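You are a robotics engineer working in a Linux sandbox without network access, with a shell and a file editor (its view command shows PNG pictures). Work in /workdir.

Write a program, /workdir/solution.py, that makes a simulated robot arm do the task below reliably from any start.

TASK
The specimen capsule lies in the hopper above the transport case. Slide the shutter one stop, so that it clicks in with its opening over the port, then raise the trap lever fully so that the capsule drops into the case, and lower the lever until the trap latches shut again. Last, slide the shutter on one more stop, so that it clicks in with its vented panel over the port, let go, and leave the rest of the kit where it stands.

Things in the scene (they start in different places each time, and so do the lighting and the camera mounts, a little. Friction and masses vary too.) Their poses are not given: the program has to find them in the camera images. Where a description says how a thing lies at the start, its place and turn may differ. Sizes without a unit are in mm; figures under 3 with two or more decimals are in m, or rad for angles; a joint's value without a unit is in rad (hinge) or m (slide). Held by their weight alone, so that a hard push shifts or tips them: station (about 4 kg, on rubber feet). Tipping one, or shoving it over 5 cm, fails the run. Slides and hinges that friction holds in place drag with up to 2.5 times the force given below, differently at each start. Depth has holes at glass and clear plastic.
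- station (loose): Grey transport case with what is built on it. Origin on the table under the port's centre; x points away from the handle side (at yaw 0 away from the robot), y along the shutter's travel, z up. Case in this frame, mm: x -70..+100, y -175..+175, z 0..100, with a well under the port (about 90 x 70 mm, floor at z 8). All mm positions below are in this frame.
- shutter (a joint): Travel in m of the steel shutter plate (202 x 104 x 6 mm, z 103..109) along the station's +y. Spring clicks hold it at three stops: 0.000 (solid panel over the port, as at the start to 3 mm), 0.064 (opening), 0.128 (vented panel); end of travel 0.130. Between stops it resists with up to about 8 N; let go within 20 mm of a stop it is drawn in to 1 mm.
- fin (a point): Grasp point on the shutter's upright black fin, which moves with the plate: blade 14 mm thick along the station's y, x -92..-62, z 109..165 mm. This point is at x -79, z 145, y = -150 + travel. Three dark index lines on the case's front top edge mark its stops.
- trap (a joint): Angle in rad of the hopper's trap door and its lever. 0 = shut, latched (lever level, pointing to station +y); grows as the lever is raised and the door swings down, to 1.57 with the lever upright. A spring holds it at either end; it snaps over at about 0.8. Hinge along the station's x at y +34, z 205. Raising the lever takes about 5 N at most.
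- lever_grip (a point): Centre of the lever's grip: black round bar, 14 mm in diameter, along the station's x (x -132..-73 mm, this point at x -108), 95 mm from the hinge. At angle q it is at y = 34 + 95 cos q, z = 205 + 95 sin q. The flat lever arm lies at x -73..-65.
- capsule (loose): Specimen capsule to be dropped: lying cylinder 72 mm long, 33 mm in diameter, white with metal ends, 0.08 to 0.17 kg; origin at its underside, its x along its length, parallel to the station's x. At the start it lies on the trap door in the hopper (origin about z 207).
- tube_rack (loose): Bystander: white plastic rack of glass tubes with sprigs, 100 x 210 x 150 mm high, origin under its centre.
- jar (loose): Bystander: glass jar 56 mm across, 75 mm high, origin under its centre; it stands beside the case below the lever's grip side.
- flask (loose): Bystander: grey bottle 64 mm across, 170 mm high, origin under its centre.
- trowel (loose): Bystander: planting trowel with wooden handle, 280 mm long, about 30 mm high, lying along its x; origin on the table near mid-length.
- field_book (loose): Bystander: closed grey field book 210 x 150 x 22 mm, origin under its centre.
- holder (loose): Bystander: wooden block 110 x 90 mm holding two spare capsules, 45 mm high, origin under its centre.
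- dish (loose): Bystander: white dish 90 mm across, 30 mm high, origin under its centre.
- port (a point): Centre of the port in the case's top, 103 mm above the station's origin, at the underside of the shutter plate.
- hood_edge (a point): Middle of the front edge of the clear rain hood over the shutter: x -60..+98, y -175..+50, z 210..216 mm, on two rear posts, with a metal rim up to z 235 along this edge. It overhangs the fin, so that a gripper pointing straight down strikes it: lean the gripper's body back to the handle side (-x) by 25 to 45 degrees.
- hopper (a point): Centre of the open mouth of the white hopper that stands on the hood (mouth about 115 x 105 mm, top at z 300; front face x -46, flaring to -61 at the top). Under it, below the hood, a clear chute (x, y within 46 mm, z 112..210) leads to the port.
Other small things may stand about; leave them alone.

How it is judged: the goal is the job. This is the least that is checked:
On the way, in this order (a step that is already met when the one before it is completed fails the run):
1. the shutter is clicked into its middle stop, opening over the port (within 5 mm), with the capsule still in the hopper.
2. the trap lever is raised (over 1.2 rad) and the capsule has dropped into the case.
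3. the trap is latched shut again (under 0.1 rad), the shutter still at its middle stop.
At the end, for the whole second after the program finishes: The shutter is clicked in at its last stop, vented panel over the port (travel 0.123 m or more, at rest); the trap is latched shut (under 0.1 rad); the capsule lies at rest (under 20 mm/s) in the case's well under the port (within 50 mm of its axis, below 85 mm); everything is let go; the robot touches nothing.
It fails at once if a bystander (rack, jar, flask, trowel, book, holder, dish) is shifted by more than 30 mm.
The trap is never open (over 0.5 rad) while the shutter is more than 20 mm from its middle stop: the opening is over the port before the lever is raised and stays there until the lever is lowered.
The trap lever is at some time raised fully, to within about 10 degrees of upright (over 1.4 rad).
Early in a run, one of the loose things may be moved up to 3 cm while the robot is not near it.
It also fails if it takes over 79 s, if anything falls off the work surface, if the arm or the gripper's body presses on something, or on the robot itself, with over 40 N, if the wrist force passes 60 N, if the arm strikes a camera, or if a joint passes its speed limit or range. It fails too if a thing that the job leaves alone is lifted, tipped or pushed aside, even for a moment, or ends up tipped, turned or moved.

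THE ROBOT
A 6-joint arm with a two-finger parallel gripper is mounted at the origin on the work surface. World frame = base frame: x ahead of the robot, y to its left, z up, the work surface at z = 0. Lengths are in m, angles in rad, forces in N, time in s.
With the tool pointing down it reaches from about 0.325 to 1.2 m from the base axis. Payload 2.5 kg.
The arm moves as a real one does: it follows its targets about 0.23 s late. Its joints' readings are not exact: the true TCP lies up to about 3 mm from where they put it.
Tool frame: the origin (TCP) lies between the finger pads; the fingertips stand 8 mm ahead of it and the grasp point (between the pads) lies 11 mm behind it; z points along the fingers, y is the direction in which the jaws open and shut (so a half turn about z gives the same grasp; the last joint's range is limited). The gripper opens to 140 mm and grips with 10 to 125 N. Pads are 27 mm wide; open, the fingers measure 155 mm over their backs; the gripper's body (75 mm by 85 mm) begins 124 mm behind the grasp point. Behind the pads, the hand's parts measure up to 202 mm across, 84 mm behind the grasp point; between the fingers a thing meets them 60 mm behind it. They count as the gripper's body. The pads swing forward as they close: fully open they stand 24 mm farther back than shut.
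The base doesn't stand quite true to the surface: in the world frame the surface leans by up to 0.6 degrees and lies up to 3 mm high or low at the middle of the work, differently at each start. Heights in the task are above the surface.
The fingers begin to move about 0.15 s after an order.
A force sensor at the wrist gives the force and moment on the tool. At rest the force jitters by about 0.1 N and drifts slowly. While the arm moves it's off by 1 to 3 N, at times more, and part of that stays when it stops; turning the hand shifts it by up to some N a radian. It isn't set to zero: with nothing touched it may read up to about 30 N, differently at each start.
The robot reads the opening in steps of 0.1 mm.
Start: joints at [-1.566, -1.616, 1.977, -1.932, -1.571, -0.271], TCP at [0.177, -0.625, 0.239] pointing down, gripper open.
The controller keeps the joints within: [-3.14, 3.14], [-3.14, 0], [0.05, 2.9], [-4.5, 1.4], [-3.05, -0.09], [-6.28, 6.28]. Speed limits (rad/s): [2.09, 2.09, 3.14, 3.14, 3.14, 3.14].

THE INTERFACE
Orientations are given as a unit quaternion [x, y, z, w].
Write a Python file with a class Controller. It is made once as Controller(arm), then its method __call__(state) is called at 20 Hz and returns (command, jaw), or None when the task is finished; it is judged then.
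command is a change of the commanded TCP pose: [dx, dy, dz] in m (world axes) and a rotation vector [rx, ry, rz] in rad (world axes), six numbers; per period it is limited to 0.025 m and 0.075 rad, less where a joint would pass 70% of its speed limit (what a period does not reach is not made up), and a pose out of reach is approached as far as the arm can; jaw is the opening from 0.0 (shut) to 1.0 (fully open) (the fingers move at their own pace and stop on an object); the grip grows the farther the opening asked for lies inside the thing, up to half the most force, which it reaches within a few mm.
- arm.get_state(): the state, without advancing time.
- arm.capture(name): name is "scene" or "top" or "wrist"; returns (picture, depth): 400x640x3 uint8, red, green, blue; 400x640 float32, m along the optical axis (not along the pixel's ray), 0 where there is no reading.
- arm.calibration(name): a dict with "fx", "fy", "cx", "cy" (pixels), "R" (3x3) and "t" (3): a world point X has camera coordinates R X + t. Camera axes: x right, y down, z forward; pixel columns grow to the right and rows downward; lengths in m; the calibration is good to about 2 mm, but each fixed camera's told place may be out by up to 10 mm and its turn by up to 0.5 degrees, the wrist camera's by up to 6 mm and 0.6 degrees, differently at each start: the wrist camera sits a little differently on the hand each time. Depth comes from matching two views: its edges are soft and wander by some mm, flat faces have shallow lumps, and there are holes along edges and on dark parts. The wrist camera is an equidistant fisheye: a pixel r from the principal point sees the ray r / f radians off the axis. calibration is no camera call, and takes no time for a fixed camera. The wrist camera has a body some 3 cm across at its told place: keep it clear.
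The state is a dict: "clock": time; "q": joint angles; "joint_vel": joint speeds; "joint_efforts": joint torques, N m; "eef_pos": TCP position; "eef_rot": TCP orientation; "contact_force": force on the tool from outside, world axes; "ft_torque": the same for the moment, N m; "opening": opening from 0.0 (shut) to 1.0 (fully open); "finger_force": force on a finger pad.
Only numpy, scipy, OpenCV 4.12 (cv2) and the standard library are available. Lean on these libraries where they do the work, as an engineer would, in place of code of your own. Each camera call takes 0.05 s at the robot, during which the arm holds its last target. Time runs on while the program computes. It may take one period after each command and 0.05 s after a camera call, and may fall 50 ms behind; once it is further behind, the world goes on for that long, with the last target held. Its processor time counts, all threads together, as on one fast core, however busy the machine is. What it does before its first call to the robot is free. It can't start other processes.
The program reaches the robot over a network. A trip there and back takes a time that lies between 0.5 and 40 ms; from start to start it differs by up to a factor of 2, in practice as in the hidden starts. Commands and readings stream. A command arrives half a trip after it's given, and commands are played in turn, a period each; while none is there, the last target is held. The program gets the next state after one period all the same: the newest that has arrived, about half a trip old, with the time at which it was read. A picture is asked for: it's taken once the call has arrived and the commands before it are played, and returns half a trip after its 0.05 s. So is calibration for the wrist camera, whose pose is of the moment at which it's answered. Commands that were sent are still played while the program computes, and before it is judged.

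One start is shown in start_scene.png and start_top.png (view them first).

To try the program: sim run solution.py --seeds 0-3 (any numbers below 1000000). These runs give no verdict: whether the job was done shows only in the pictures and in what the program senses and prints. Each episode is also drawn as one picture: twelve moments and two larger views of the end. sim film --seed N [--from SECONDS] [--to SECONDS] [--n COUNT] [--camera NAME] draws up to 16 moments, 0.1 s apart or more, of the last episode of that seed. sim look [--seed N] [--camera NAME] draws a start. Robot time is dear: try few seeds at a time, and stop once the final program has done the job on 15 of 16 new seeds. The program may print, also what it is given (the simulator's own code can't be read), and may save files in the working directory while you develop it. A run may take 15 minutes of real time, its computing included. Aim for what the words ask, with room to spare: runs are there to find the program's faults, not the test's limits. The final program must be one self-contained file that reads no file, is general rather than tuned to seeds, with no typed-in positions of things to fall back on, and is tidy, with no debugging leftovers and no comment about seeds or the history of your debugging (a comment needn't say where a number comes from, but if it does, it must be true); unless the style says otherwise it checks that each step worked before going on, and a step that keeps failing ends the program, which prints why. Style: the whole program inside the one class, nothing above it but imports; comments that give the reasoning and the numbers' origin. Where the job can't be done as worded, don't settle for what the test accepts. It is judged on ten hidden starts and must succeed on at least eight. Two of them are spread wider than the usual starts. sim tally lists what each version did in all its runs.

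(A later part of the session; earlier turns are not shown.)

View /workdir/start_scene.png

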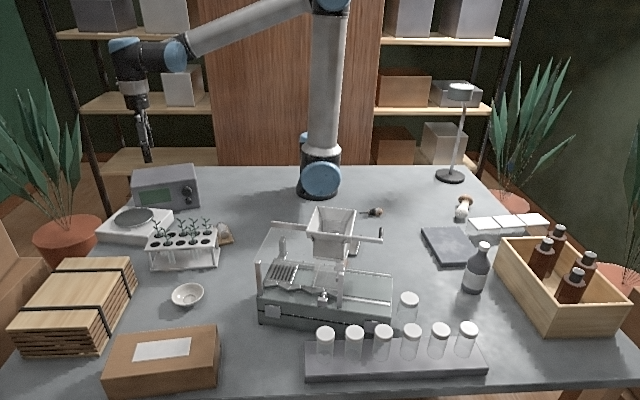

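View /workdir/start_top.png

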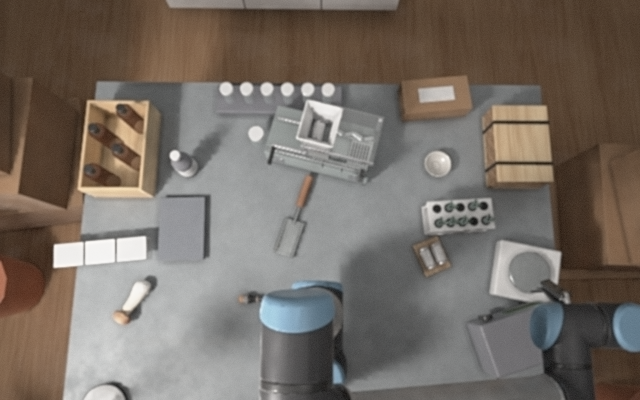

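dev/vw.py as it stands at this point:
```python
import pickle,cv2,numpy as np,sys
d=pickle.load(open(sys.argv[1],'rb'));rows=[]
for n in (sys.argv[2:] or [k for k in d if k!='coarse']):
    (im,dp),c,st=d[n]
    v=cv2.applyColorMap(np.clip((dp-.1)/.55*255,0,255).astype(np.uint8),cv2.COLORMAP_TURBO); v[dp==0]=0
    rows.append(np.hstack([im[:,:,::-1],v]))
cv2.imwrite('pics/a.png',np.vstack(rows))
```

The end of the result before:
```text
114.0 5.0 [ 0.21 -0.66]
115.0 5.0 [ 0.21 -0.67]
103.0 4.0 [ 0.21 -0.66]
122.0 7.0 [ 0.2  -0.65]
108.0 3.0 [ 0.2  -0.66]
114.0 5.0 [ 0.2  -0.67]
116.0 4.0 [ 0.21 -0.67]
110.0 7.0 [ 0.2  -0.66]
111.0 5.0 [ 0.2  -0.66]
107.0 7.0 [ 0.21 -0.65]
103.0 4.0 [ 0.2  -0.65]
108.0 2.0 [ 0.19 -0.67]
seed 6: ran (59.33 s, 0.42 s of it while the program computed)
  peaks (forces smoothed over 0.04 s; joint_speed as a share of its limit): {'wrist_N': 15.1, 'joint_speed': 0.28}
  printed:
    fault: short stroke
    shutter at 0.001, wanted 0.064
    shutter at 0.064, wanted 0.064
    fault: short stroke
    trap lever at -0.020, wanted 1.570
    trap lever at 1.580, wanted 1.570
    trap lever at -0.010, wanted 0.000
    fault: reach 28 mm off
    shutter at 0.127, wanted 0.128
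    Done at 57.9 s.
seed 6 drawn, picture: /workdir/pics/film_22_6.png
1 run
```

```bash
cd /workdir; python3 - <<'E'
import sys;sys.path.insert(0,'.')
import numpy as np
from solution import *
class Fake(Controller):
    def find_station(s): s.origin,s.axes=np.array([.65,0,0]),Rotation.identity()
    def take_view(s): return True
    capsule_in_hopper=capsule_in_well=take_view
    def shutter_travel(s): return 0.
c=Fake(None);p=np.array([.177,-.625,.239]);r=Rotation.from_quat([.7976,-.6032,0,0]);o=1;H=[p]*5;t=0;deep=0
while 1:
    f=np.array([0,0,max(0,.16-H[-5][2])*2000]);deep=max(deep,f[2])
    out=c(dict(clock=t,eef_pos=H[-5],eef_rot=r.as_quat(),contact_force=f,opening=o))
    if out is None:break
    p=p+out[0][:3];r=Rotation.from_rotvec(out[0][3:])*r;o=out[1];H.append(p);t+=.05
print(deep)
E
cat solution.py; awk 'length>100' solution.py
```

```text
Met 11 N; backing off.
shutter at 0.000, wanted 0.064
Met 11 N; backing off.
shutter at 0.000, wanted 0.064
Met 11 N; backing off.
shutter at 0.000, wanted 0.064
Stopped at 14.4 s: the shutter did not reach 0.064 in 3 tries
36.77774816087614
import cv2
import numpy as np
from scipy.optimize import least_squares
from scipy.spatial.transform import Rotation


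class Controller:
    """Drops the capsule into the case: shutter on, lever up, lever down, shutter on.

    The fixed cameras find the station roughly. The wrist camera's depth is then fitted to the
    station's given dimensions before and after every stroke, which aims the hand and tells
    whether the stroke worked.

    Handles are not squeezed but caged between the pads with a little play. The station stands
    by its weight alone, and a stiff arm clamped to a slide or hinge would turn every millimetre
    of error into force on it. In a cage only one pad pushes, and the springs are free to click
    each part home.

    Lengths are in m and angles in rad; positions are in the station's frame unless said otherwise.
    """

    PERIOD = 0.05
    LAG = 0.3  # the arm follows about 0.23 s late, and the network adds up to 0.04 s
    FULL_OPENING = 0.140

    # From the task's description. Boxes are (lowest corner, highest corner).
    CASE = ((-0.070, -0.175, 0.0), (0.100, 0.175, 0.100))
    FIN = ((-0.092, -0.157, 0.109), (-0.062, -0.143, 0.165))  # at travel 0
    FIN_GRASP = np.array([-0.079, -0.150, 0.145])
    FIRST_STOP, MIDDLE_STOP, LAST_STOP = 0.0, 0.064, 0.128
    HINGE = np.array([-0.108, 0.034, 0.205])  # on the hinge's axis, level with the grip's centre
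    LEVER_LENGTH, BAR_RADIUS = 0.095, 0.007
    SHUT, UPRIGHT = 0.0, 1.57
    # The task gives these two only in part; the rest was measured in wrist camera depth.
    HOOD_RIM = ((-0.063, -0.175, 0.210), (-0.059, 0.050, 0.235))
    HOPPER_CENTRE = np.array([0.0, 0.0035])
    HOPPER_HALF_WIDTHS = np.array([0.044, 0.0365])  # to the middle of the wall, below the flare
    HOPPER_WALL, FLARE_FOOT, FLARE_SLOPE = 0.004, 0.269, 0.53

    # Both handles are 14 mm thick: 18 mm of room a side to get round them, 4 mm in the cage.
    JAW_CLEAR, JAW_CAGE = 0.050, 0.022
    # Drawn back this far along the fingers, the hand is clear of a handle and has it in view.
    STANDOFF = 0.075
    # The task asks for 25 to 45 degrees. The low end keeps the wrist away from the robot's base.
    FIN_LEAN = np.radians(28)
    # Rolled by 90 degrees the jaws would push the shut lever squarely, but the hand would sweep
    # the table. At 55 degrees all of it stays above the tallest bystander (170 mm).
    LEVER_ROLL = np.radians(55)

    # Changes of the wrist force that stop a move, in N. Reaching should touch nothing (the sensor
    # errs by some 3 N); a stroke meets up to 8 N, or 2.5 times that if friction is high.
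    REACH_FORCE, STROKE_FORCE = 10.0, 25.0
    TRIES = 3

    def __init__(self, arm):
        self.arm = arm
        self.state = None
        self.pos = self.rot = None  # commanded TCP pose, world frame
        self.jaw = self.JAW_CLEAR
        self.origin = self.axes = None  # the station's pose, world frame
        self.camera_error = None  # of the wrist camera, along the jaws' direction
        self.points = None  # the latest wrist view
        self.steps = self.job()

    def __call__(self, state):
        self.state = state
        try:
            return next(self.steps, None)
        except RuntimeError as why:
            print(f"Stopped at {state['clock']:.1f} s: {why}")
            return None

    # ---------------------------------------------------------------- the job

    def job(self):
        self.adopt_measured_pose()
        self.find_station()
        yield from self.swing_to(*self.overview_pose())
        yield from self.survey()

        yield from self.travel(*self.fin_pose(self.FIRST_STOP, self.STANDOFF))
        yield from self.slide_shutter(self.FIRST_STOP, self.MIDDLE_STOP)

        # Between fin and lever the hand arches up and out, over the lever's bar.
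        arch = self.axes.apply([-0.01, 0.0, 0.07])
        yield from self.travel(*self.lever_pose(self.SHUT, self.STANDOFF), arch=arch)
        yield from self.turn_lever(self.SHUT, self.UPRIGHT)
        dropped = yield from self.await_drop()
        yield from self.travel(*self.lever_pose(self.UPRIGHT, self.STANDOFF))
        yield from self.turn_lever(self.UPRIGHT, self.SHUT)
        if not dropped:
            raise RuntimeError("the capsule is not seen in the case; the trap is shut again")

        yield from self.travel(*self.fin_pose(self.MIDDLE_STOP, self.STANDOFF), arch=arch)
        yield from self.slide_shutter(self.MIDDLE_STOP, self.LAST_STOP)
        print(f"Done at {self.state['clock']:.1f} s.")

    def survey(self):
        """Fixes the station's pose from above, where it may have been moved since the start."""
        for _ in range(self.TRIES):
            yield from self.settle()
            if self.take_view() and self.capsule_in_hopper():
                return
            self.find_station()
            yield from self.travel(*self.overview_pose())
        raise RuntimeError("cannot make out the station with the capsule in its hopper")

    def slide_shutter(self, start, goal):
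        # The spring draws the shutter in to 1 mm; the rest of the 4 mm is for the camera.
        yield from self.operate("shutter", self.fin_pose, self.shutter_travel, start, goal,
                                tolerance=0.004, speed=0.035)

    def turn_lever(self, start, goal):
        # 0.06 rad is 6 mm at the grip: more than the camera's error, less than the 0.1 allowed.
        # Where the pad meets the bar's path at a slant, friction towards the fingertips could
        # wedge the bar against its hinge. Drawing back 14 mm over the stroke reverses it.
        yield from self.operate("trap lever", self.lever_pose, self.lever_angle, start, goal,
                                tolerance=0.06, speed=0.45, draw_back=0.014)

    def operate(self, name, pose_at, measure, start, goal, tolerance, speed, draw_back=0.0):
        """Takes a handle to `goal`, beginning near the stand-off of position `start`.

        pose_at(position, back) is the hand's pose, drawn `back` along the fingers;
        measure() is the handle's position in the latest view.
        """
        def sweep(first, last, back, more_back):
            def path(u):
                return pose_at(first + u * (last - first), back + u * more_back)
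            return (yield from self.follow(path, abs(last - first) / speed, self.STROKE_FORCE))

        yield from self.look()
        hand, handle = start, measure()
        for _ in range(self.TRIES):
            # Line up at the stand-off, along the handle's own path, then reach straight in.
            yield from self.move(*pose_at(hand, self.STANDOFF))
            if abs(handle - hand) > tolerance:
                yield from sweep(hand, handle, self.STANDOFF, 0.0)
            hand = handle
            if (yield from self.move(*pose_at(hand, 0.0), speed=0.06)) == 1.0:
                yield from self.hold(self.LAG)
                yield from self.set_jaw(self.JAW_CAGE)
                hand += (goal - hand) * (yield from sweep(hand, goal, 0.0, draw_back))
                yield from self.hold(self.LAG)
                yield from self.set_jaw(self.JAW_CLEAR)
            # Backing out only relieves a contact, so no change of force stops it.
            yield from self.move(*pose_at(hand, self.STANDOFF), limit=np.inf)
            yield from self.look()
            handle = measure()
            print(f"{name} at {handle:.3f}, wanted {goal:.3f}")
            if abs(handle - goal) <= tolerance:
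                return
        raise RuntimeError(f"the {name} did not reach {goal:.3f} in {self.TRIES} tries")

    def await_drop(self):
        """Looks down through the open trap and tells whether the capsule lies in the well."""
        yield from self.travel(*self.well_pose())
        for _ in range(self.TRIES):
            yield from self.look()
            if self.capsule_in_well():
                return True
        return False

    # ---------------------------------------------------------------- poses of the hand

    def hand_pose(self, point, ahead, lean=0.0, roll=0.0):
        """World pose with the TCP `ahead` of `point` along the fingers.

        Without lean and roll the hand points down, jaws along y, camera on the hopper's side.
        Lean tips its body to -x; roll then turns it about x, the direction of the lever's hinge.
        """
        turn = Rotation.from_euler("xyx", [np.pi, -lean, roll])
        return self.origin + self.axes.apply(point + turn.apply([0, 0, ahead])), self.axes * turn

    def overview_pose(self):
        # In front of the hopper and 40 mm above it: the whole station fits in the picture.
        return self.hand_pose(np.array([-0.150, 0.0, 0.340]), 0.0, lean=np.radians(15))

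    def well_pose(self):
        # By its calibration the camera sits 74 mm to +x and 26 mm to +y of the TCP here, which
        # puts it over the hopper's throat. The fingertips stay 35 mm above the upright bar.
        return self.hand_pose(np.array([-0.100, -0.026, 0.350]), 0.0)

    def fin_pose(self, travel, back):
        # The grasp point lies 11 mm behind the TCP.
        return self.hand_pose(self.FIN_GRASP + [0, travel, 0], 0.011 - back, lean=self.FIN_LEAN)

    def lever_pose(self, angle, back):
        # The bar starts 26 mm behind the TCP, which leaves pad for it to slip along. The hand
        # rolls with the lever, until it stands straight over the upright bar.
        return self.hand_pose(self.bar_centre(angle), 0.026 - back,
                              roll=-self.LEVER_ROLL * (1 - angle / self.UPRIGHT))

    def bar_centre(self, angle):
        return self.HINGE + self.LEVER_LENGTH * np.array([0, np.cos(angle), np.sin(angle)])

    # ---------------------------------------------------------------- motion

    def command(self, pos, rot):
        change = np.r_[pos - self.pos, (rot * self.rot.inv()).as_rotvec()]
        self.pos, self.rot = pos, rot
        return change, self.jaw / self.FULL_OPENING

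    def adopt_measured_pose(self):
        self.pos = np.array(self.state["eef_pos"])
        self.rot = Rotation.from_quat(self.state["eef_rot"])

    def hold(self, duration):
        for _ in range(round(duration / self.PERIOD)):
            yield self.command(self.pos, self.rot)

    def settle(self):
        """Waits out the arm's lag. A step cut short by a joint's speed limit is not made up, so
        the record of the commanded pose is then renewed from where the arm has come to rest."""
        yield from self.hold(2 * self.LAG)
        self.adopt_measured_pose()

    def set_jaw(self, opening):
        self.jaw = opening
        for _ in range(round(1.0 / self.PERIOD)):
            yield self.command(self.pos, self.rot)
            if abs(self.state["opening"] * self.FULL_OPENING - opening) < 0.001:
                return

    def follow(self, path, duration, limit):
        """Runs along path(u), u from 0 to 1, easing in and out. Returns the u it got to: less
        than 1 if the wrist force changed by more than `limit` on the way."""
        unloaded = np.array(self.state["contact_force"])
        count = max(int(np.ceil(duration / self.PERIOD)), 4)
        shares = 0.5 - 0.5 * np.cos(np.linspace(0, np.pi, count + 1))
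        for i in range(1, count + 1):
            yield self.command(*path(shares[i]))
            force = np.linalg.norm(self.state["contact_force"] - unloaded)
            if force > limit:
                print(f"Met {force:.0f} N; backing off.")
                # The command runs about 5 periods ahead of the arm: take back 8.
                retreat = max(i - 8, 0)
                for u in shares[retreat:i][::-1]:
                    yield self.command(*path(u))
                return shares[retreat]
        return 1.0

    def move(self, pos, rot, speed=0.1, arch=0.0, limit=REACH_FORCE):
        """A straight move at the mean `speed`, bowed out at its middle by the vector `arch`."""
        pos0, rot0 = self.pos, self.rot
        turn = (rot * rot0.inv()).as_rotvec()
        # Slow on purpose: with the hand tilted, the wrist can pass close to the base's axis, where
        # the first joint must turn fast and the controller would cut steps short.
        duration = max(np.linalg.norm(pos - pos0) / speed, np.linalg.norm(turn) / 0.28)
        return (yield from self.follow(
            lambda u: (pos0 + u * (pos - pos0) + np.sin(np.pi * u) * arch,
                       Rotation.from_rotvec(u * turn) * rot0), duration, limit))

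    def travel(self, pos, rot, arch=0.0):
        """A move through free space. The sensor errs more on long moves, hence the wider limit."""
        if (yield from self.move(pos, rot, arch=arch, limit=self.STROKE_FORCE)) < 1.0:
            raise RuntimeError("the hand met something between two steps")

    def swing_to(self, pos, rot):
        """Goes round the base rather than past it, rising early to clear the things on the table."""
        def cylindrical(p):
            return np.array([np.hypot(p[0], p[1]), np.arctan2(p[1], p[0]), p[2]])

        first, last, rot0 = cylindrical(self.pos), cylindrical(pos), self.rot
        turn = (rot * rot0.inv()).as_rotvec()

        def path(u):
            radius, bearing, height = first + u * (last - first)
            return (np.array([radius * np.cos(bearing), radius * np.sin(bearing),
                              height + 0.1 * np.sin(np.pi * u)]),
                    Rotation.from_rotvec(u * turn) * rot0)

        duration = max(abs(last[1] - first[1]) / 0.4, np.linalg.norm(turn) / 0.6, 3.0)
        if (yield from self.follow(path, duration, self.STROKE_FORCE)) < 1.0:
            raise RuntimeError("the hand met something on its way to the station")

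    # ---------------------------------------------------------------- perception

    def cloud(self, camera):
        """The camera's depth readings as world points, and its own place."""
        depth = self.arm.capture(camera)[1]
        lens = self.arm.calibration(camera)
        rows, columns = np.nonzero((depth > 0) & (depth < (0.8 if camera == "wrist" else 2.0)))
        rays = np.c_[(columns - lens["cx"]) / lens["fx"], (rows - lens["cy"]) / lens["fy"]]
        if camera == "wrist":  # equidistant fisheye: the radius is the angle off the axis
            angle = np.maximum(np.linalg.norm(rays, axis=1, keepdims=True), 1e-9)
            rays *= np.tan(angle) / angle
        seen = np.c_[rays, np.ones(len(rays))] * depth[rows, columns, None]
        return (seen - lens["t"]) @ lens["R"], -lens["t"] @ lens["R"]

    def find_station(self):
        """Rough pose, from the fixed cameras: the hopper gives the place and the case the yaw."""
        points = np.vstack([self.cloud("top")[0], self.cloud("scene")[0]])
        radius = np.hypot(points[:, 0], points[:, 1])
        points = points[(radius > 0.325) & (radius < 1.2) & (points[:, 0] > 0.25)]

        # The hopper's mouth is the largest thing at its height: find the 13 cm square with
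        # the most 1 cm cells filled there.
        high = points[(points[:, 2] > 0.265) & (points[:, 2] < 0.320), :2]
        edges = np.arange(-1.2, 1.205, 0.01)
        filled = np.histogram2d(*high.T, bins=[edges, edges])[0] > 1
        counts = cv2.boxFilter(np.float32(filled), -1, (13, 13), normalize=False)
        if counts.max() < 30:
            raise RuntimeError("the fixed cameras do not show the hopper")
        peak = np.unravel_index(counts.argmax(), counts.shape)
        cells = np.argwhere(filled)
        centre = edges[0] + 0.01 * (cells[np.linalg.norm(cells - peak, axis=1) < 10].mean(axis=0) + 0.5)

        # Turn the case's outline about it until it holds the most lid and the least table.
        # The handle side faces the robot, which rules out the half turn.
        near = points[np.linalg.norm(points[:, :2] - centre, axis=1) < 0.22] - np.r_[centre, 0]
        votes = 1.0 * (abs(near[:, 2] - 0.105) < 0.025) - 1.0 * (near[:, 2] < 0.03)
        low, top = np.array(self.CASE)[:, :2]

        def score(yaw):
            flat = Rotation.from_euler("z", -yaw).apply(near)[:, :2]
            return votes[np.all((flat > low) & (flat < top), axis=1)].sum()

        yaws = np.arctan2(centre[1], centre[0]) + np.radians(np.arange(-80, 81, 2))
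        self.origin, self.axes = np.r_[centre, 0.0], Rotation.from_euler("z", max(yaws, key=score))

    def look(self):
        for _ in range(self.TRIES):
            yield from self.settle()
            if self.take_view():
                return
        raise RuntimeError("the wrist camera's view does not match the station")

    def take_view(self):
        """Takes a wrist view with the arm at rest and refits the station. Tells if it fitted."""
        world, eye = self.cloud("wrist")
        local = self.rot.inv().apply(world - self.pos)
        if self.camera_error is None:
            self.camera_error = self.pad_offset(local)
        local[:, 1] -= self.camera_error
        # Leave out the hand: its tips stand 8 mm ahead of the TCP, and their edges smear.
        local = local[(local[:, 2] > 0.025) | (local[:, 0] > 0.045)]
        world = self.pos + self.rot.apply(local)
        fitted = self.fit_station(world, eye)
        self.points = self.axes.inv().apply(world - self.origin)
        return fitted

    def pad_offset(self, local):
        """The camera's told place may be 6 mm out, more than the cage's play. It sees the inner
        face of the +y pad, whose true place is half the opening: the difference is its error."""
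        offsets = local[:, 1] - self.state["opening"] * self.FULL_OPENING / 2
        on_pad = (abs(offsets) < 0.012) & (abs(local[:, 0] + 0.004) < 0.006) & (abs(local[:, 2] + 0.025) < 0.02)
        if on_pad.sum() < 30:
            raise RuntimeError("the wrist camera does not show the finger pad")
        return np.median(offsets[on_pad])

    @staticmethod
    def box_distance(points, box):
        """Signed distance from a box's surface."""
        beyond = np.maximum(box[0] - points, points - box[1])
        return np.linalg.norm(np.maximum(beyond, 0), axis=1) + np.minimum(beyond.max(axis=1), 0)

    def hopper_distance(self, points, eye):
        """Distance from that face of the nearest wall which a camera at `eye` can see."""
        flat, z = points[:, :2] - self.HOPPER_CENTRE, points[:, 2]
        slope = self.FLARE_SLOPE * (z > self.FLARE_FOOT)
        beyond = abs(flat) - self.HOPPER_HALF_WIDTHS - (slope * (z - self.FLARE_FOOT))[:, None]
        wall = np.arange(len(points)), beyond.argmax(axis=1)
        sight = eye - points
        outward = np.sign(np.sign(flat[wall]) * sight[wall] - slope * sight[:, 2])
        return np.hypot(beyond[wall] - outward * self.HOPPER_WALL / 2, z - np.clip(z, 0.210, 0.300))

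    def station_distance(self, points, eye):
        """Distance from the nearest fixed part: case, hood rim, hopper or table."""
        return np.abs([self.box_distance(points, self.CASE), self.box_distance(points, self.HOOD_RIM),
                       self.hopper_distance(points, eye), points[:, 2]]).min(axis=0)

    def fit_station(self, world, eye):
        """Robust fit of the station's pose to world points. Keeps it only if most of them agree."""
        points, eye = (self.axes.inv().apply(p - self.origin) for p in (world, eye))
        # The case's outline and 40 mm more, for a station that has been moved. Only a few table
        # points are kept: they tell nothing of its place.
        points = points[(abs(points[:, 0] - 0.015) < 0.125) & (abs(points[:, 1]) < 0.215) & (points[:, 2] < 0.33)]
        above, table = points[points[:, 2] > 0.035], points[points[:, 2] <= 0.035]
        if len(above) < 2000:
            return False
        above = above[::len(above) // 1500]
        points = np.vstack([above, table[::len(table) // 200 + 1]])

        def moved(change, which):
            return Rotation.from_rotvec(change[3:]).inv().apply(which - change[:3])

        def residuals(change):
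            # A weak pull to the former pose holds any direction that this view leaves free.
            return np.r_[self.station_distance(moved(change, points), eye), 0.1 * change]

        change = np.zeros(6)
        for scale in (0.015, 0.005, 0.002):  # from a rough pose down to the depth's noise
            change = least_squares(residuals, change, loss="cauchy", f_scale=scale, max_nfev=12,
                                   x_scale=[1, 1, 1, 5, 5, 5], ftol=1e-3).x
        agreeing = np.mean(self.station_distance(moved(change, above), eye) < 0.004)
        if agreeing < 0.55:
            return False
        self.origin = self.origin + self.axes.apply(change[:3])
        self.axes = self.axes * Rotation.from_rotvec(change[3:])
        return True

    def points_in(self, low, high):
        return self.points[np.all((self.points > low) & (self.points < high), axis=1)]

    @staticmethod
    def best_position(name, candidates, distance_at):
        """The candidate position that puts the most points within 2 mm of a handle's surface."""
        support = [np.exp(-(distance_at(c) / 0.002) ** 2).sum() for c in candidates]
        if max(support) < 40:
            raise RuntimeError(f"the wrist camera does not show the {name}")
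        return candidates[np.argmax(support)]

    def shutter_travel(self):
        # The blade's upper half, in front of the hood, over the whole of its travel.
        blade = self.points_in((-0.098, -0.170, 0.135), (-0.064, 0.0, 0.172))
        return self.best_position("fin", np.arange(-0.008, 0.138, 0.0005),
                                  lambda travel: self.box_distance(blade - [0, travel, 0], self.FIN))

    def lever_angle(self):
        # The bar, in front of the lever's flat arm, over the whole of its swing.
        bar = self.points_in((-0.132, 0.010, 0.180), (-0.082, 0.145, 0.315))
        return self.best_position(
            "lever", np.arange(-0.15, 1.72, 0.01),
            lambda angle: np.linalg.norm((bar - self.bar_centre(angle))[:, 1:], axis=1) - self.BAR_RADIUS)

    def capsule_in_hopper(self):
        # Lying on the door at z 207, the 33 mm capsule has its back at z 240.
        return len(self.points_in((-0.030, -0.025, 0.225), (0.030, 0.025, 0.248))) > 100

    def capsule_in_well(self):
        # The floor is at z 8, so a lying capsule has its back at z 41. The box keeps clear of
        # the well's walls, whose depth smears inwards.
        return len(self.points_in((-0.030, -0.026, 0.028), (0.030, 0.026, 0.085))) > 100
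        """Goes round the base rather than past it, rising early to clear the things on the table."""
        centre = edges[0] + 0.01 * (cells[np.linalg.norm(cells - peak, axis=1) < 10].mean(axis=0) + 0.5)
        on_pad = (abs(offsets) < 0.012) & (abs(local[:, 0] + 0.004) < 0.006) & (abs(local[:, 2] + 0.025) < 0.02)
        return np.abs([self.box_distance(points, self.CASE), self.box_distance(points, self.HOOD_RIM),
        points = points[(abs(points[:, 0] - 0.015) < 0.125) & (abs(points[:, 1]) < 0.215) & (points[:, 2] < 0.33)]
                                  lambda travel: self.box_distance(blade - [0, travel, 0], self.FIN))
            lambda angle: np.linalg.norm((bar - self.bar_centre(angle))[:, 1:], axis=1) - self.BAR_RADIUS)
```

```bash
cd /workdir; python3 - <<'E'
s=open('solution.py').read()
def rep(a,b):
    global s
    assert s.count(a)==1,a
    s=s.replace(a,b)
rep("the table. At 55 degrees all of it stays above","the table. At 55 degrees its body stays above")
rep("speed=0.06))","speed=0.045))")
rep('''        yield from self.look()
        hand, handle = start, measure()
''','''        def locate():
            position = yield from self.look(measure)
            if position is None:
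                raise RuntimeError(f"the wrist camera does not show the {name}")
            return position

        hand, handle = start, (yield from locate())
''')
rep('''            yield from self.look()
            handle = measure()
''','''            handle = yield from locate()
''')
rep("measure() is the handle's position in the latest view.","measure() is the handle's position in the latest view, or None if it is not seen.")
rep('''        for _ in range(self.TRIES):
            yield from self.look()
            if self.capsule_in_well():
                return True
        return False
''','''        return (yield from self.look(lambda: self.capsule_in_well() or None)) is not None
''')
rep('''    def look(self):
        for _ in range(self.TRIES):
            yield from self.settle()
            if self.take_view():
                return
        raise RuntimeError("the wrist camera's view does not match the station")
''','''    def look(self, measure):
        """Takes views until one fits the station and measure() finds something in it, or None."""
        for _ in range(self.TRIES):
            yield from self.settle()
            if self.take_view() and (found := measure()) is not None:
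                return found
        return None
''')
rep('''    def best_position(name, candidates, distance_at):''','''    def best_position(candidates, distance_at):''')
rep('''        if max(support) < 40:
            raise RuntimeError(f"the wrist camera does not show the {name}")
        return candidates[np.argmax(support)]''','''        return candidates[np.argmax(support)] if max(support) > 40 else None''')
rep('''        return self.best_position("fin", np.arange(-0.008, 0.138, 0.0005),
                                  lambda travel: self.box_distance(blade - [0, travel, 0], self.FIN))''','''        return self.best_position(
            np.arange(-0.008, 0.138, 0.0005),
            lambda travel: self.box_distance(blade - [0, travel, 0], self.FIN))''')
rep('''            "lever", np.arange(-0.15, 1.72, 0.01),
            lambda angle: np.linalg.norm((bar - self.bar_centre(angle))[:, 1:], axis=1) - self.BAR_RADIUS)''','''            np.arange(-0.15, 1.72, 0.01),
            lambda angle: np.hypot(*(bar - self.bar_centre(angle)).T[1:]) - self.BAR_RADIUS)''')
rep("rising early to clear the things on the table","in an arch that clears the things on the table")
rep("Goes round the base rather than past it, in","Goes round the base, in")
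rep('''        centre = edges[0] + 0.01 * (cells[np.linalg.norm(cells - peak, axis=1) < 10].mean(axis=0) + 0.5)
''','''        mouth = cells[np.linalg.norm(cells - peak, axis=1) < 10]
        centre = edges[0] + 0.01 * (mouth.mean(axis=0) + 0.5)
''')
rep('''        offsets = local[:, 1] - self.state["opening"] * self.FULL_OPENING / 2
        on_pad = (abs(offsets) < 0.012) & (abs(local[:, 0] + 0.004) < 0.006) & (abs(local[:, 2] + 0.025) < 0.02)
''','''        # A patch in the middle of that face, which stays on it for any such error.
        offsets = local - [-0.004, self.state["opening"] * self.FULL_OPENING / 2, -0.025]
        on_pad = np.all(abs(offsets) < [0.006, 0.012, 0.020], axis=1)
''')
rep("np.median(offsets[on_pad])","np.median(offsets[on_pad, 1])")
rep('''        return np.abs([self.box_distance(points, self.CASE), self.box_distance(points, self.HOOD_RIM),
''','''        return np.abs([self.box_distance(points, self.CASE),
                       self.box_distance(points, self.HOOD_RIM),
''')
rep('''        points = points[(abs(points[:, 0] - 0.015) < 0.125) & (abs(points[:, 1]) < 0.215) & (points[:, 2] < 0.33)]
''','''        points = self.inside(points, (-0.110, -0.215, -0.030), (0.140, 0.215, 0.330))
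''')
rep('''    def points_in(self, low, high):
        return self.points[np.all((self.points > low) & (self.points < high), axis=1)]
''','''    @staticmethod
    def inside(points, low, high):
        return points[np.all((points > low) & (points < high), axis=1)]
''')
s=s.replace("self.points_in(","self.inside(self.points, ")
rep("which stays on it for any such error.","deep enough to hold any such error.")
open('solution.py','w').write(s)
E
awk 'length>100' solution.py; python3 - <<'E'
import sys;sys.path.insert(0,'.')
import pickle,glob,numpy as np
from solution import *
class C(Controller):
    @staticmethod
    def best_position(c,f): return round(max(np.exp(-(f(x)/.002)**2).sum() for x in c))
for f in sorted(glob.glob('data/r_*')):
    tr,V=pickle.load(open(f,'rb'));c=C(None);o=[]
    for i in (1,2,8,9,3,4,6,7):
        c.points=V[i][5].astype(float);o.append(c.shutter_travel() if i in(1,2,8,9) else c.lever_angle())
    print(o,V[1][0][0].mean().round())
E
sim run solution.py --seeds 100-103
```

```text
[483, 484, 496, 490, 559, 565, 542, 557] 119.0
[535, 539, 539, 531, 554, 626, 610, 617] 135.0
[460, 477, 508, 452, 582, 579, 614, 612] 118.0
[511, 495, 544, 523, 650, 646, 621, 631] 115.0
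seed 100: ran (50.13 s, 0.25 s of it while the program computed)
  peaks (forces smoothed over 0.04 s; joint_speed as a share of its limit): {'wrist_N': 10.79, 'joint_speed': 0.29}
  printed:
    shutter at 0.064, wanted 0.064
    trap lever at 1.560, wanted 1.570
    trap lever at -0.010, wanted 0.000
    shutter at 0.128, wanted 0.128
    Done at 48.6 s.
seed 101: ran (50.4 s, 0.28 s of it while the program computed)
  peaks (forces smoothed over 0.04 s; joint_speed as a share of its limit): {'wrist_N': 8.37, 'joint_speed': 0.29}
  printed:
    shutter at 0.064, wanted 0.064
    trap lever at 1.570, wanted 1.570
    trap lever at -0.010, wanted 0.000
    shutter at 0.127, wanted 0.128
    Done at 48.9 s.
seed 102: ran (49.5 s, 0.23 s of it while the program computed)
  peaks (forces smoothed over 0.04 s; joint_speed as a share of its limit): {'wrist_N': 8.55, 'joint_speed': 0.32}
  printed:
    shutter at 0.063, wanted 0.064
    trap lever at 1.570, wanted 1.570
    trap lever at 0.000, wanted 0.000
    shutter at 0.127, wanted 0.128
    Done at 48.0 s.
seed 103: ran (49.17 s, 0.1 s of it while the program computed)
  peaks (forces smoothed over 0.04 s; joint_speed as a share of its limit): {'wrist_N': 8.8, 'joint_speed': 0.28}
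  printed:
    shutter at 0.064, wanted 0.064
    trap lever at 1.560, wanted 1.570
    trap lever at -0.010, wanted 0.000
    shutter at 0.127, wanted 0.128
    Done at 47.7 s.
seed 100 drawn, picture: /workdir/pics/film_26_100.png
seed 101 drawn, picture: /workdir/pics/film_26_101.png
seed 102 drawn, picture: /workdir/pics/film_26_102.png
seed 103 drawn, picture: /workdir/pics/film_26_103.png
4 run
```

```bash
cd /workdir; sim run solution.py --seeds 104-109 | grep -v "printed\|drawn"; sim run solution.py --seeds 110-115 | grep -v "printed\|drawn"; sim tally; python3 - <<'E'
import cv2,glob,numpy as np
T=[]
for s in range(100,116):
    im=cv2.imread(glob.glob(f'pics/film_*_{s}.png')[0]);w=im[675:1000,120:520].copy();cv2.putText(w,str(s),(5,20),0,.7,(0,255,255),2);T.append(w)
cv2.imwrite('pics/a.png',np.vstack([np.hstack(T[i:i+4]) for i in range(0,16,4)]))
E
```

View /workdir/pics/a.png

```text
seed 104: ran (50.52 s, 0.3 s of it while the program computed)
  peaks (forces smoothed over 0.04 s; joint_speed as a share of its limit): {'wrist_N': 10.62, 'joint_speed': 0.29}
    shutter at 0.063, wanted 0.064
    trap lever at 1.560, wanted 1.570
    trap lever at 0.000, wanted 0.000
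    shutter at 0.127, wanted 0.128
    Done at 49.0 s.
seed 105: ran (50.17 s, 0.29 s of it while the program computed)
  peaks (forces smoothed over 0.04 s; joint_speed as a share of its limit): {'wrist_N': 7.57, 'joint_speed': 0.28}
    shutter at 0.064, wanted 0.064
    trap lever at 1.560, wanted 1.570
    trap lever at 0.000, wanted 0.000
    shutter at 0.127, wanted 0.128
    Done at 48.7 s.
seed 106: ran (50.31 s, 0.23 s of it while the program computed)
  peaks (forces smoothed over 0.04 s; joint_speed as a share of its limit): {'wrist_N': 8.57, 'joint_speed': 0.27}
    shutter at 0.064, wanted 0.064
    trap lever at 1.560, wanted 1.570
    trap lever at -0.010, wanted 0.000
    shutter at 0.127, wanted 0.128
    Done at 48.8 s.
seed 107: ran (49.53 s, 0.26 s of it while the program computed)
  peaks (forces smoothed over 0.04 s; joint_speed as a share of its limit): {'wrist_N': 9.85, 'joint_speed': 0.26}
    shutter at 0.064, wanted 0.064
    trap lever at 1.570, wanted 1.570
    trap lever at -0.020, wanted 0.000
    shutter at 0.127, wanted 0.128
    Done at 48.0 s.
seed 108: ran (50.14 s, 0.34 s of it while the program computed)
  peaks (forces smoothed over 0.04 s; joint_speed as a share of its limit): {'wrist_N': 8.82, 'joint_speed': 0.29}
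    shutter at 0.064, wanted 0.064
    trap lever at 1.570, wanted 1.570
    trap lever at -0.010, wanted 0.000
    shutter at 0.128, wanted 0.128
    Done at 48.6 s.
seed 109: ran (50.03 s, 0.17 s of it while the program computed)
  peaks (forces smoothed over 0.04 s; joint_speed as a share of its limit): {'wrist_N': 11.32, 'joint_speed': 0.29}
    shutter at 0.063, wanted 0.064
    trap lever at 1.570, wanted 1.570
    trap lever at -0.010, wanted 0.000
    shutter at 0.127, wanted 0.128
    Done at 48.5 s.
6 run
seed 110: ran (49.27 s, 0.27 s of it while the program computed)
  peaks (forces smoothed over 0.04 s; joint_speed as a share of its limit): {'wrist_N': 9.12, 'joint_speed': 0.3}
    shutter at 0.064, wanted 0.064
    trap lever at 1.560, wanted 1.570
    trap lever at -0.010, wanted 0.000
    shutter at 0.128, wanted 0.128
    Done at 47.8 s.
seed 111: ran (49.72 s, 0.33 s of it while the program computed)
  peaks (forces smoothed over 0.04 s; joint_speed as a share of its limit): {'wrist_N': 8.67, 'joint_speed': 0.29}
    shutter at 0.064, wanted 0.064
    trap lever at 1.580, wanted 1.570
    trap lever at -0.010, wanted 0.000
    shutter at 0.127, wanted 0.128
    Done at 48.2 s.
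seed 112: ran (50.92 s, 0.28 s of it while the program computed)
  peaks (forces smoothed over 0.04 s; joint_speed as a share of its limit): {'wrist_N': 9.06, 'joint_speed': 0.29}
    shutter at 0.064, wanted 0.064
    trap lever at 1.580, wanted 1.570
    trap lever at -0.010, wanted 0.000
    shutter at 0.127, wanted 0.128
    Done at 49.4 s.
seed 113: ran (49.41 s, 0.3 s of it while the program computed)
  peaks (forces smoothed over 0.04 s; joint_speed as a share of its limit): {'wrist_N': 11.04, 'joint_speed': 0.26}
    shutter at 0.064, wanted 0.064
    trap lever at 1.570, wanted 1.570
    trap lever at -0.010, wanted 0.000
    shutter at 0.127, wanted 0.128
    Done at 47.9 s.
seed 114: ran (50.59 s, 0.26 s of it while the program computed)
  peaks (forces smoothed over 0.04 s; joint_speed as a share of its limit): {'wrist_N': 8.02, 'joint_speed': 0.28}
    shutter at 0.064, wanted 0.064
    trap lever at 1.570, wanted 1.570
    trap lever at -0.010, wanted 0.000
    shutter at 0.127, wanted 0.128
    Done at 49.1 s.
seed 115: ran (49.17 s, 0.22 s of it while the program computed)
  peaks (forces smoothed over 0.04 s; joint_speed as a share of its limit): {'wrist_N': 14.22, 'joint_speed': 0.28}
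    shutter at 0.063, wanted 0.064
    trap lever at 1.570, wanted 1.570
    trap lever at 0.000, wanted 0.000
    shutter at 0.127, wanted 0.128
    Done at 47.7 s.
6 run
version 1, dev/cap.py: 1 runs, on seeds 0; peak wrist force 0 N, highest fall 0 mm, largest shift of a thing to be left alone 0 mm
version 2, dev/cap.py: 11 runs, on seeds 1-11; peak wrist force 0 N, highest fall 0 mm, largest shift of a thing to be left alone 0 mm
version 3, dev/base.py: 3 runs, on seeds 0-2; peak wrist force 2 N, highest fall 0 mm, largest shift of a thing to be left alone 0 mm
version 4, dev/dbg.py: 2 runs, on seeds 0-1; peak wrist force 13 N, highest fall 91 mm, largest shift of a thing to be left alone 0 mm
version 5, dev/dbg.py: 4 runs, on seeds 2-5; peak wrist force 12 N, highest fall 93 mm, largest shift of a thing to be left alone 0 mm
version 6, dev/fault.py: 1 runs, on seeds 6; peak wrist force 15 N, highest fall 78 mm, largest shift of a thing to be left alone 0 mm
version 7, solution.py as it stands: 16 runs, on seeds 100-115; peak wrist force 14 N, highest fall 116 mm, largest shift of a thing to be left alone 0 mm
```

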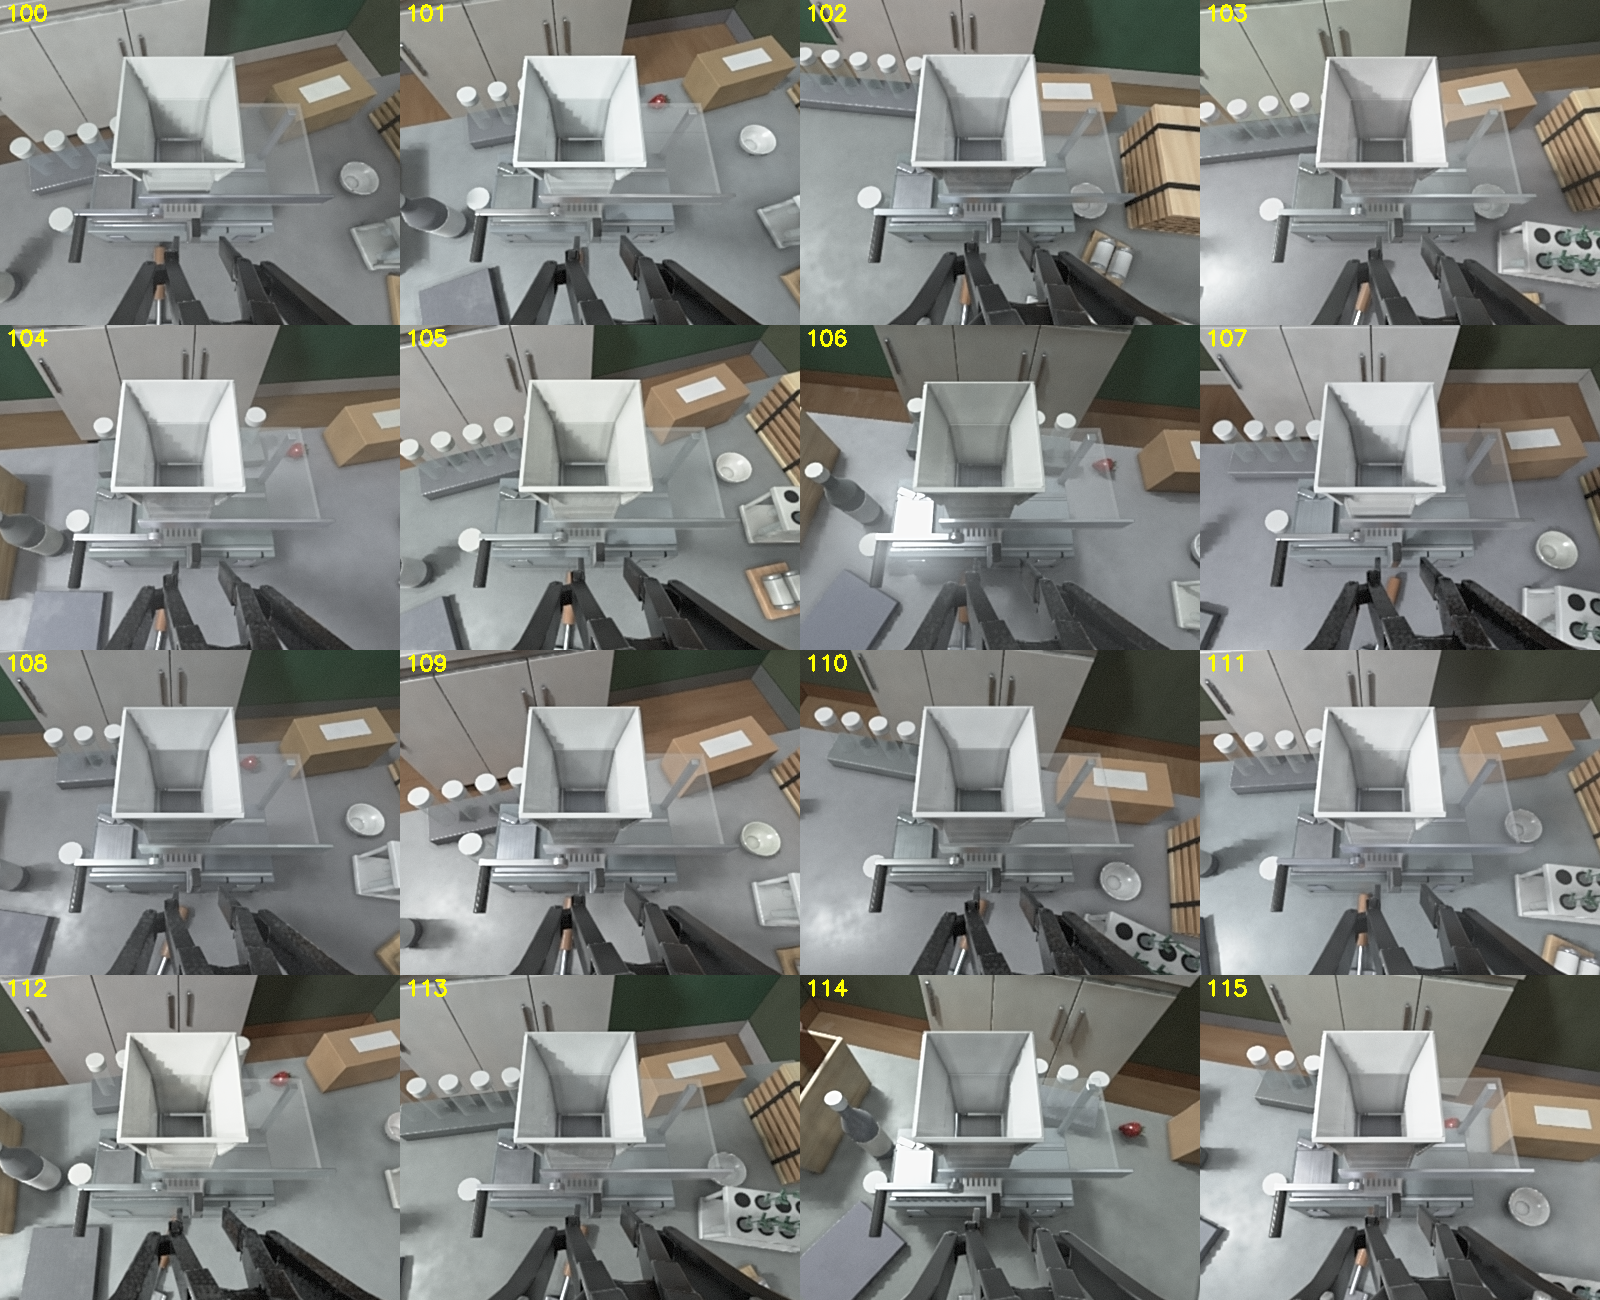

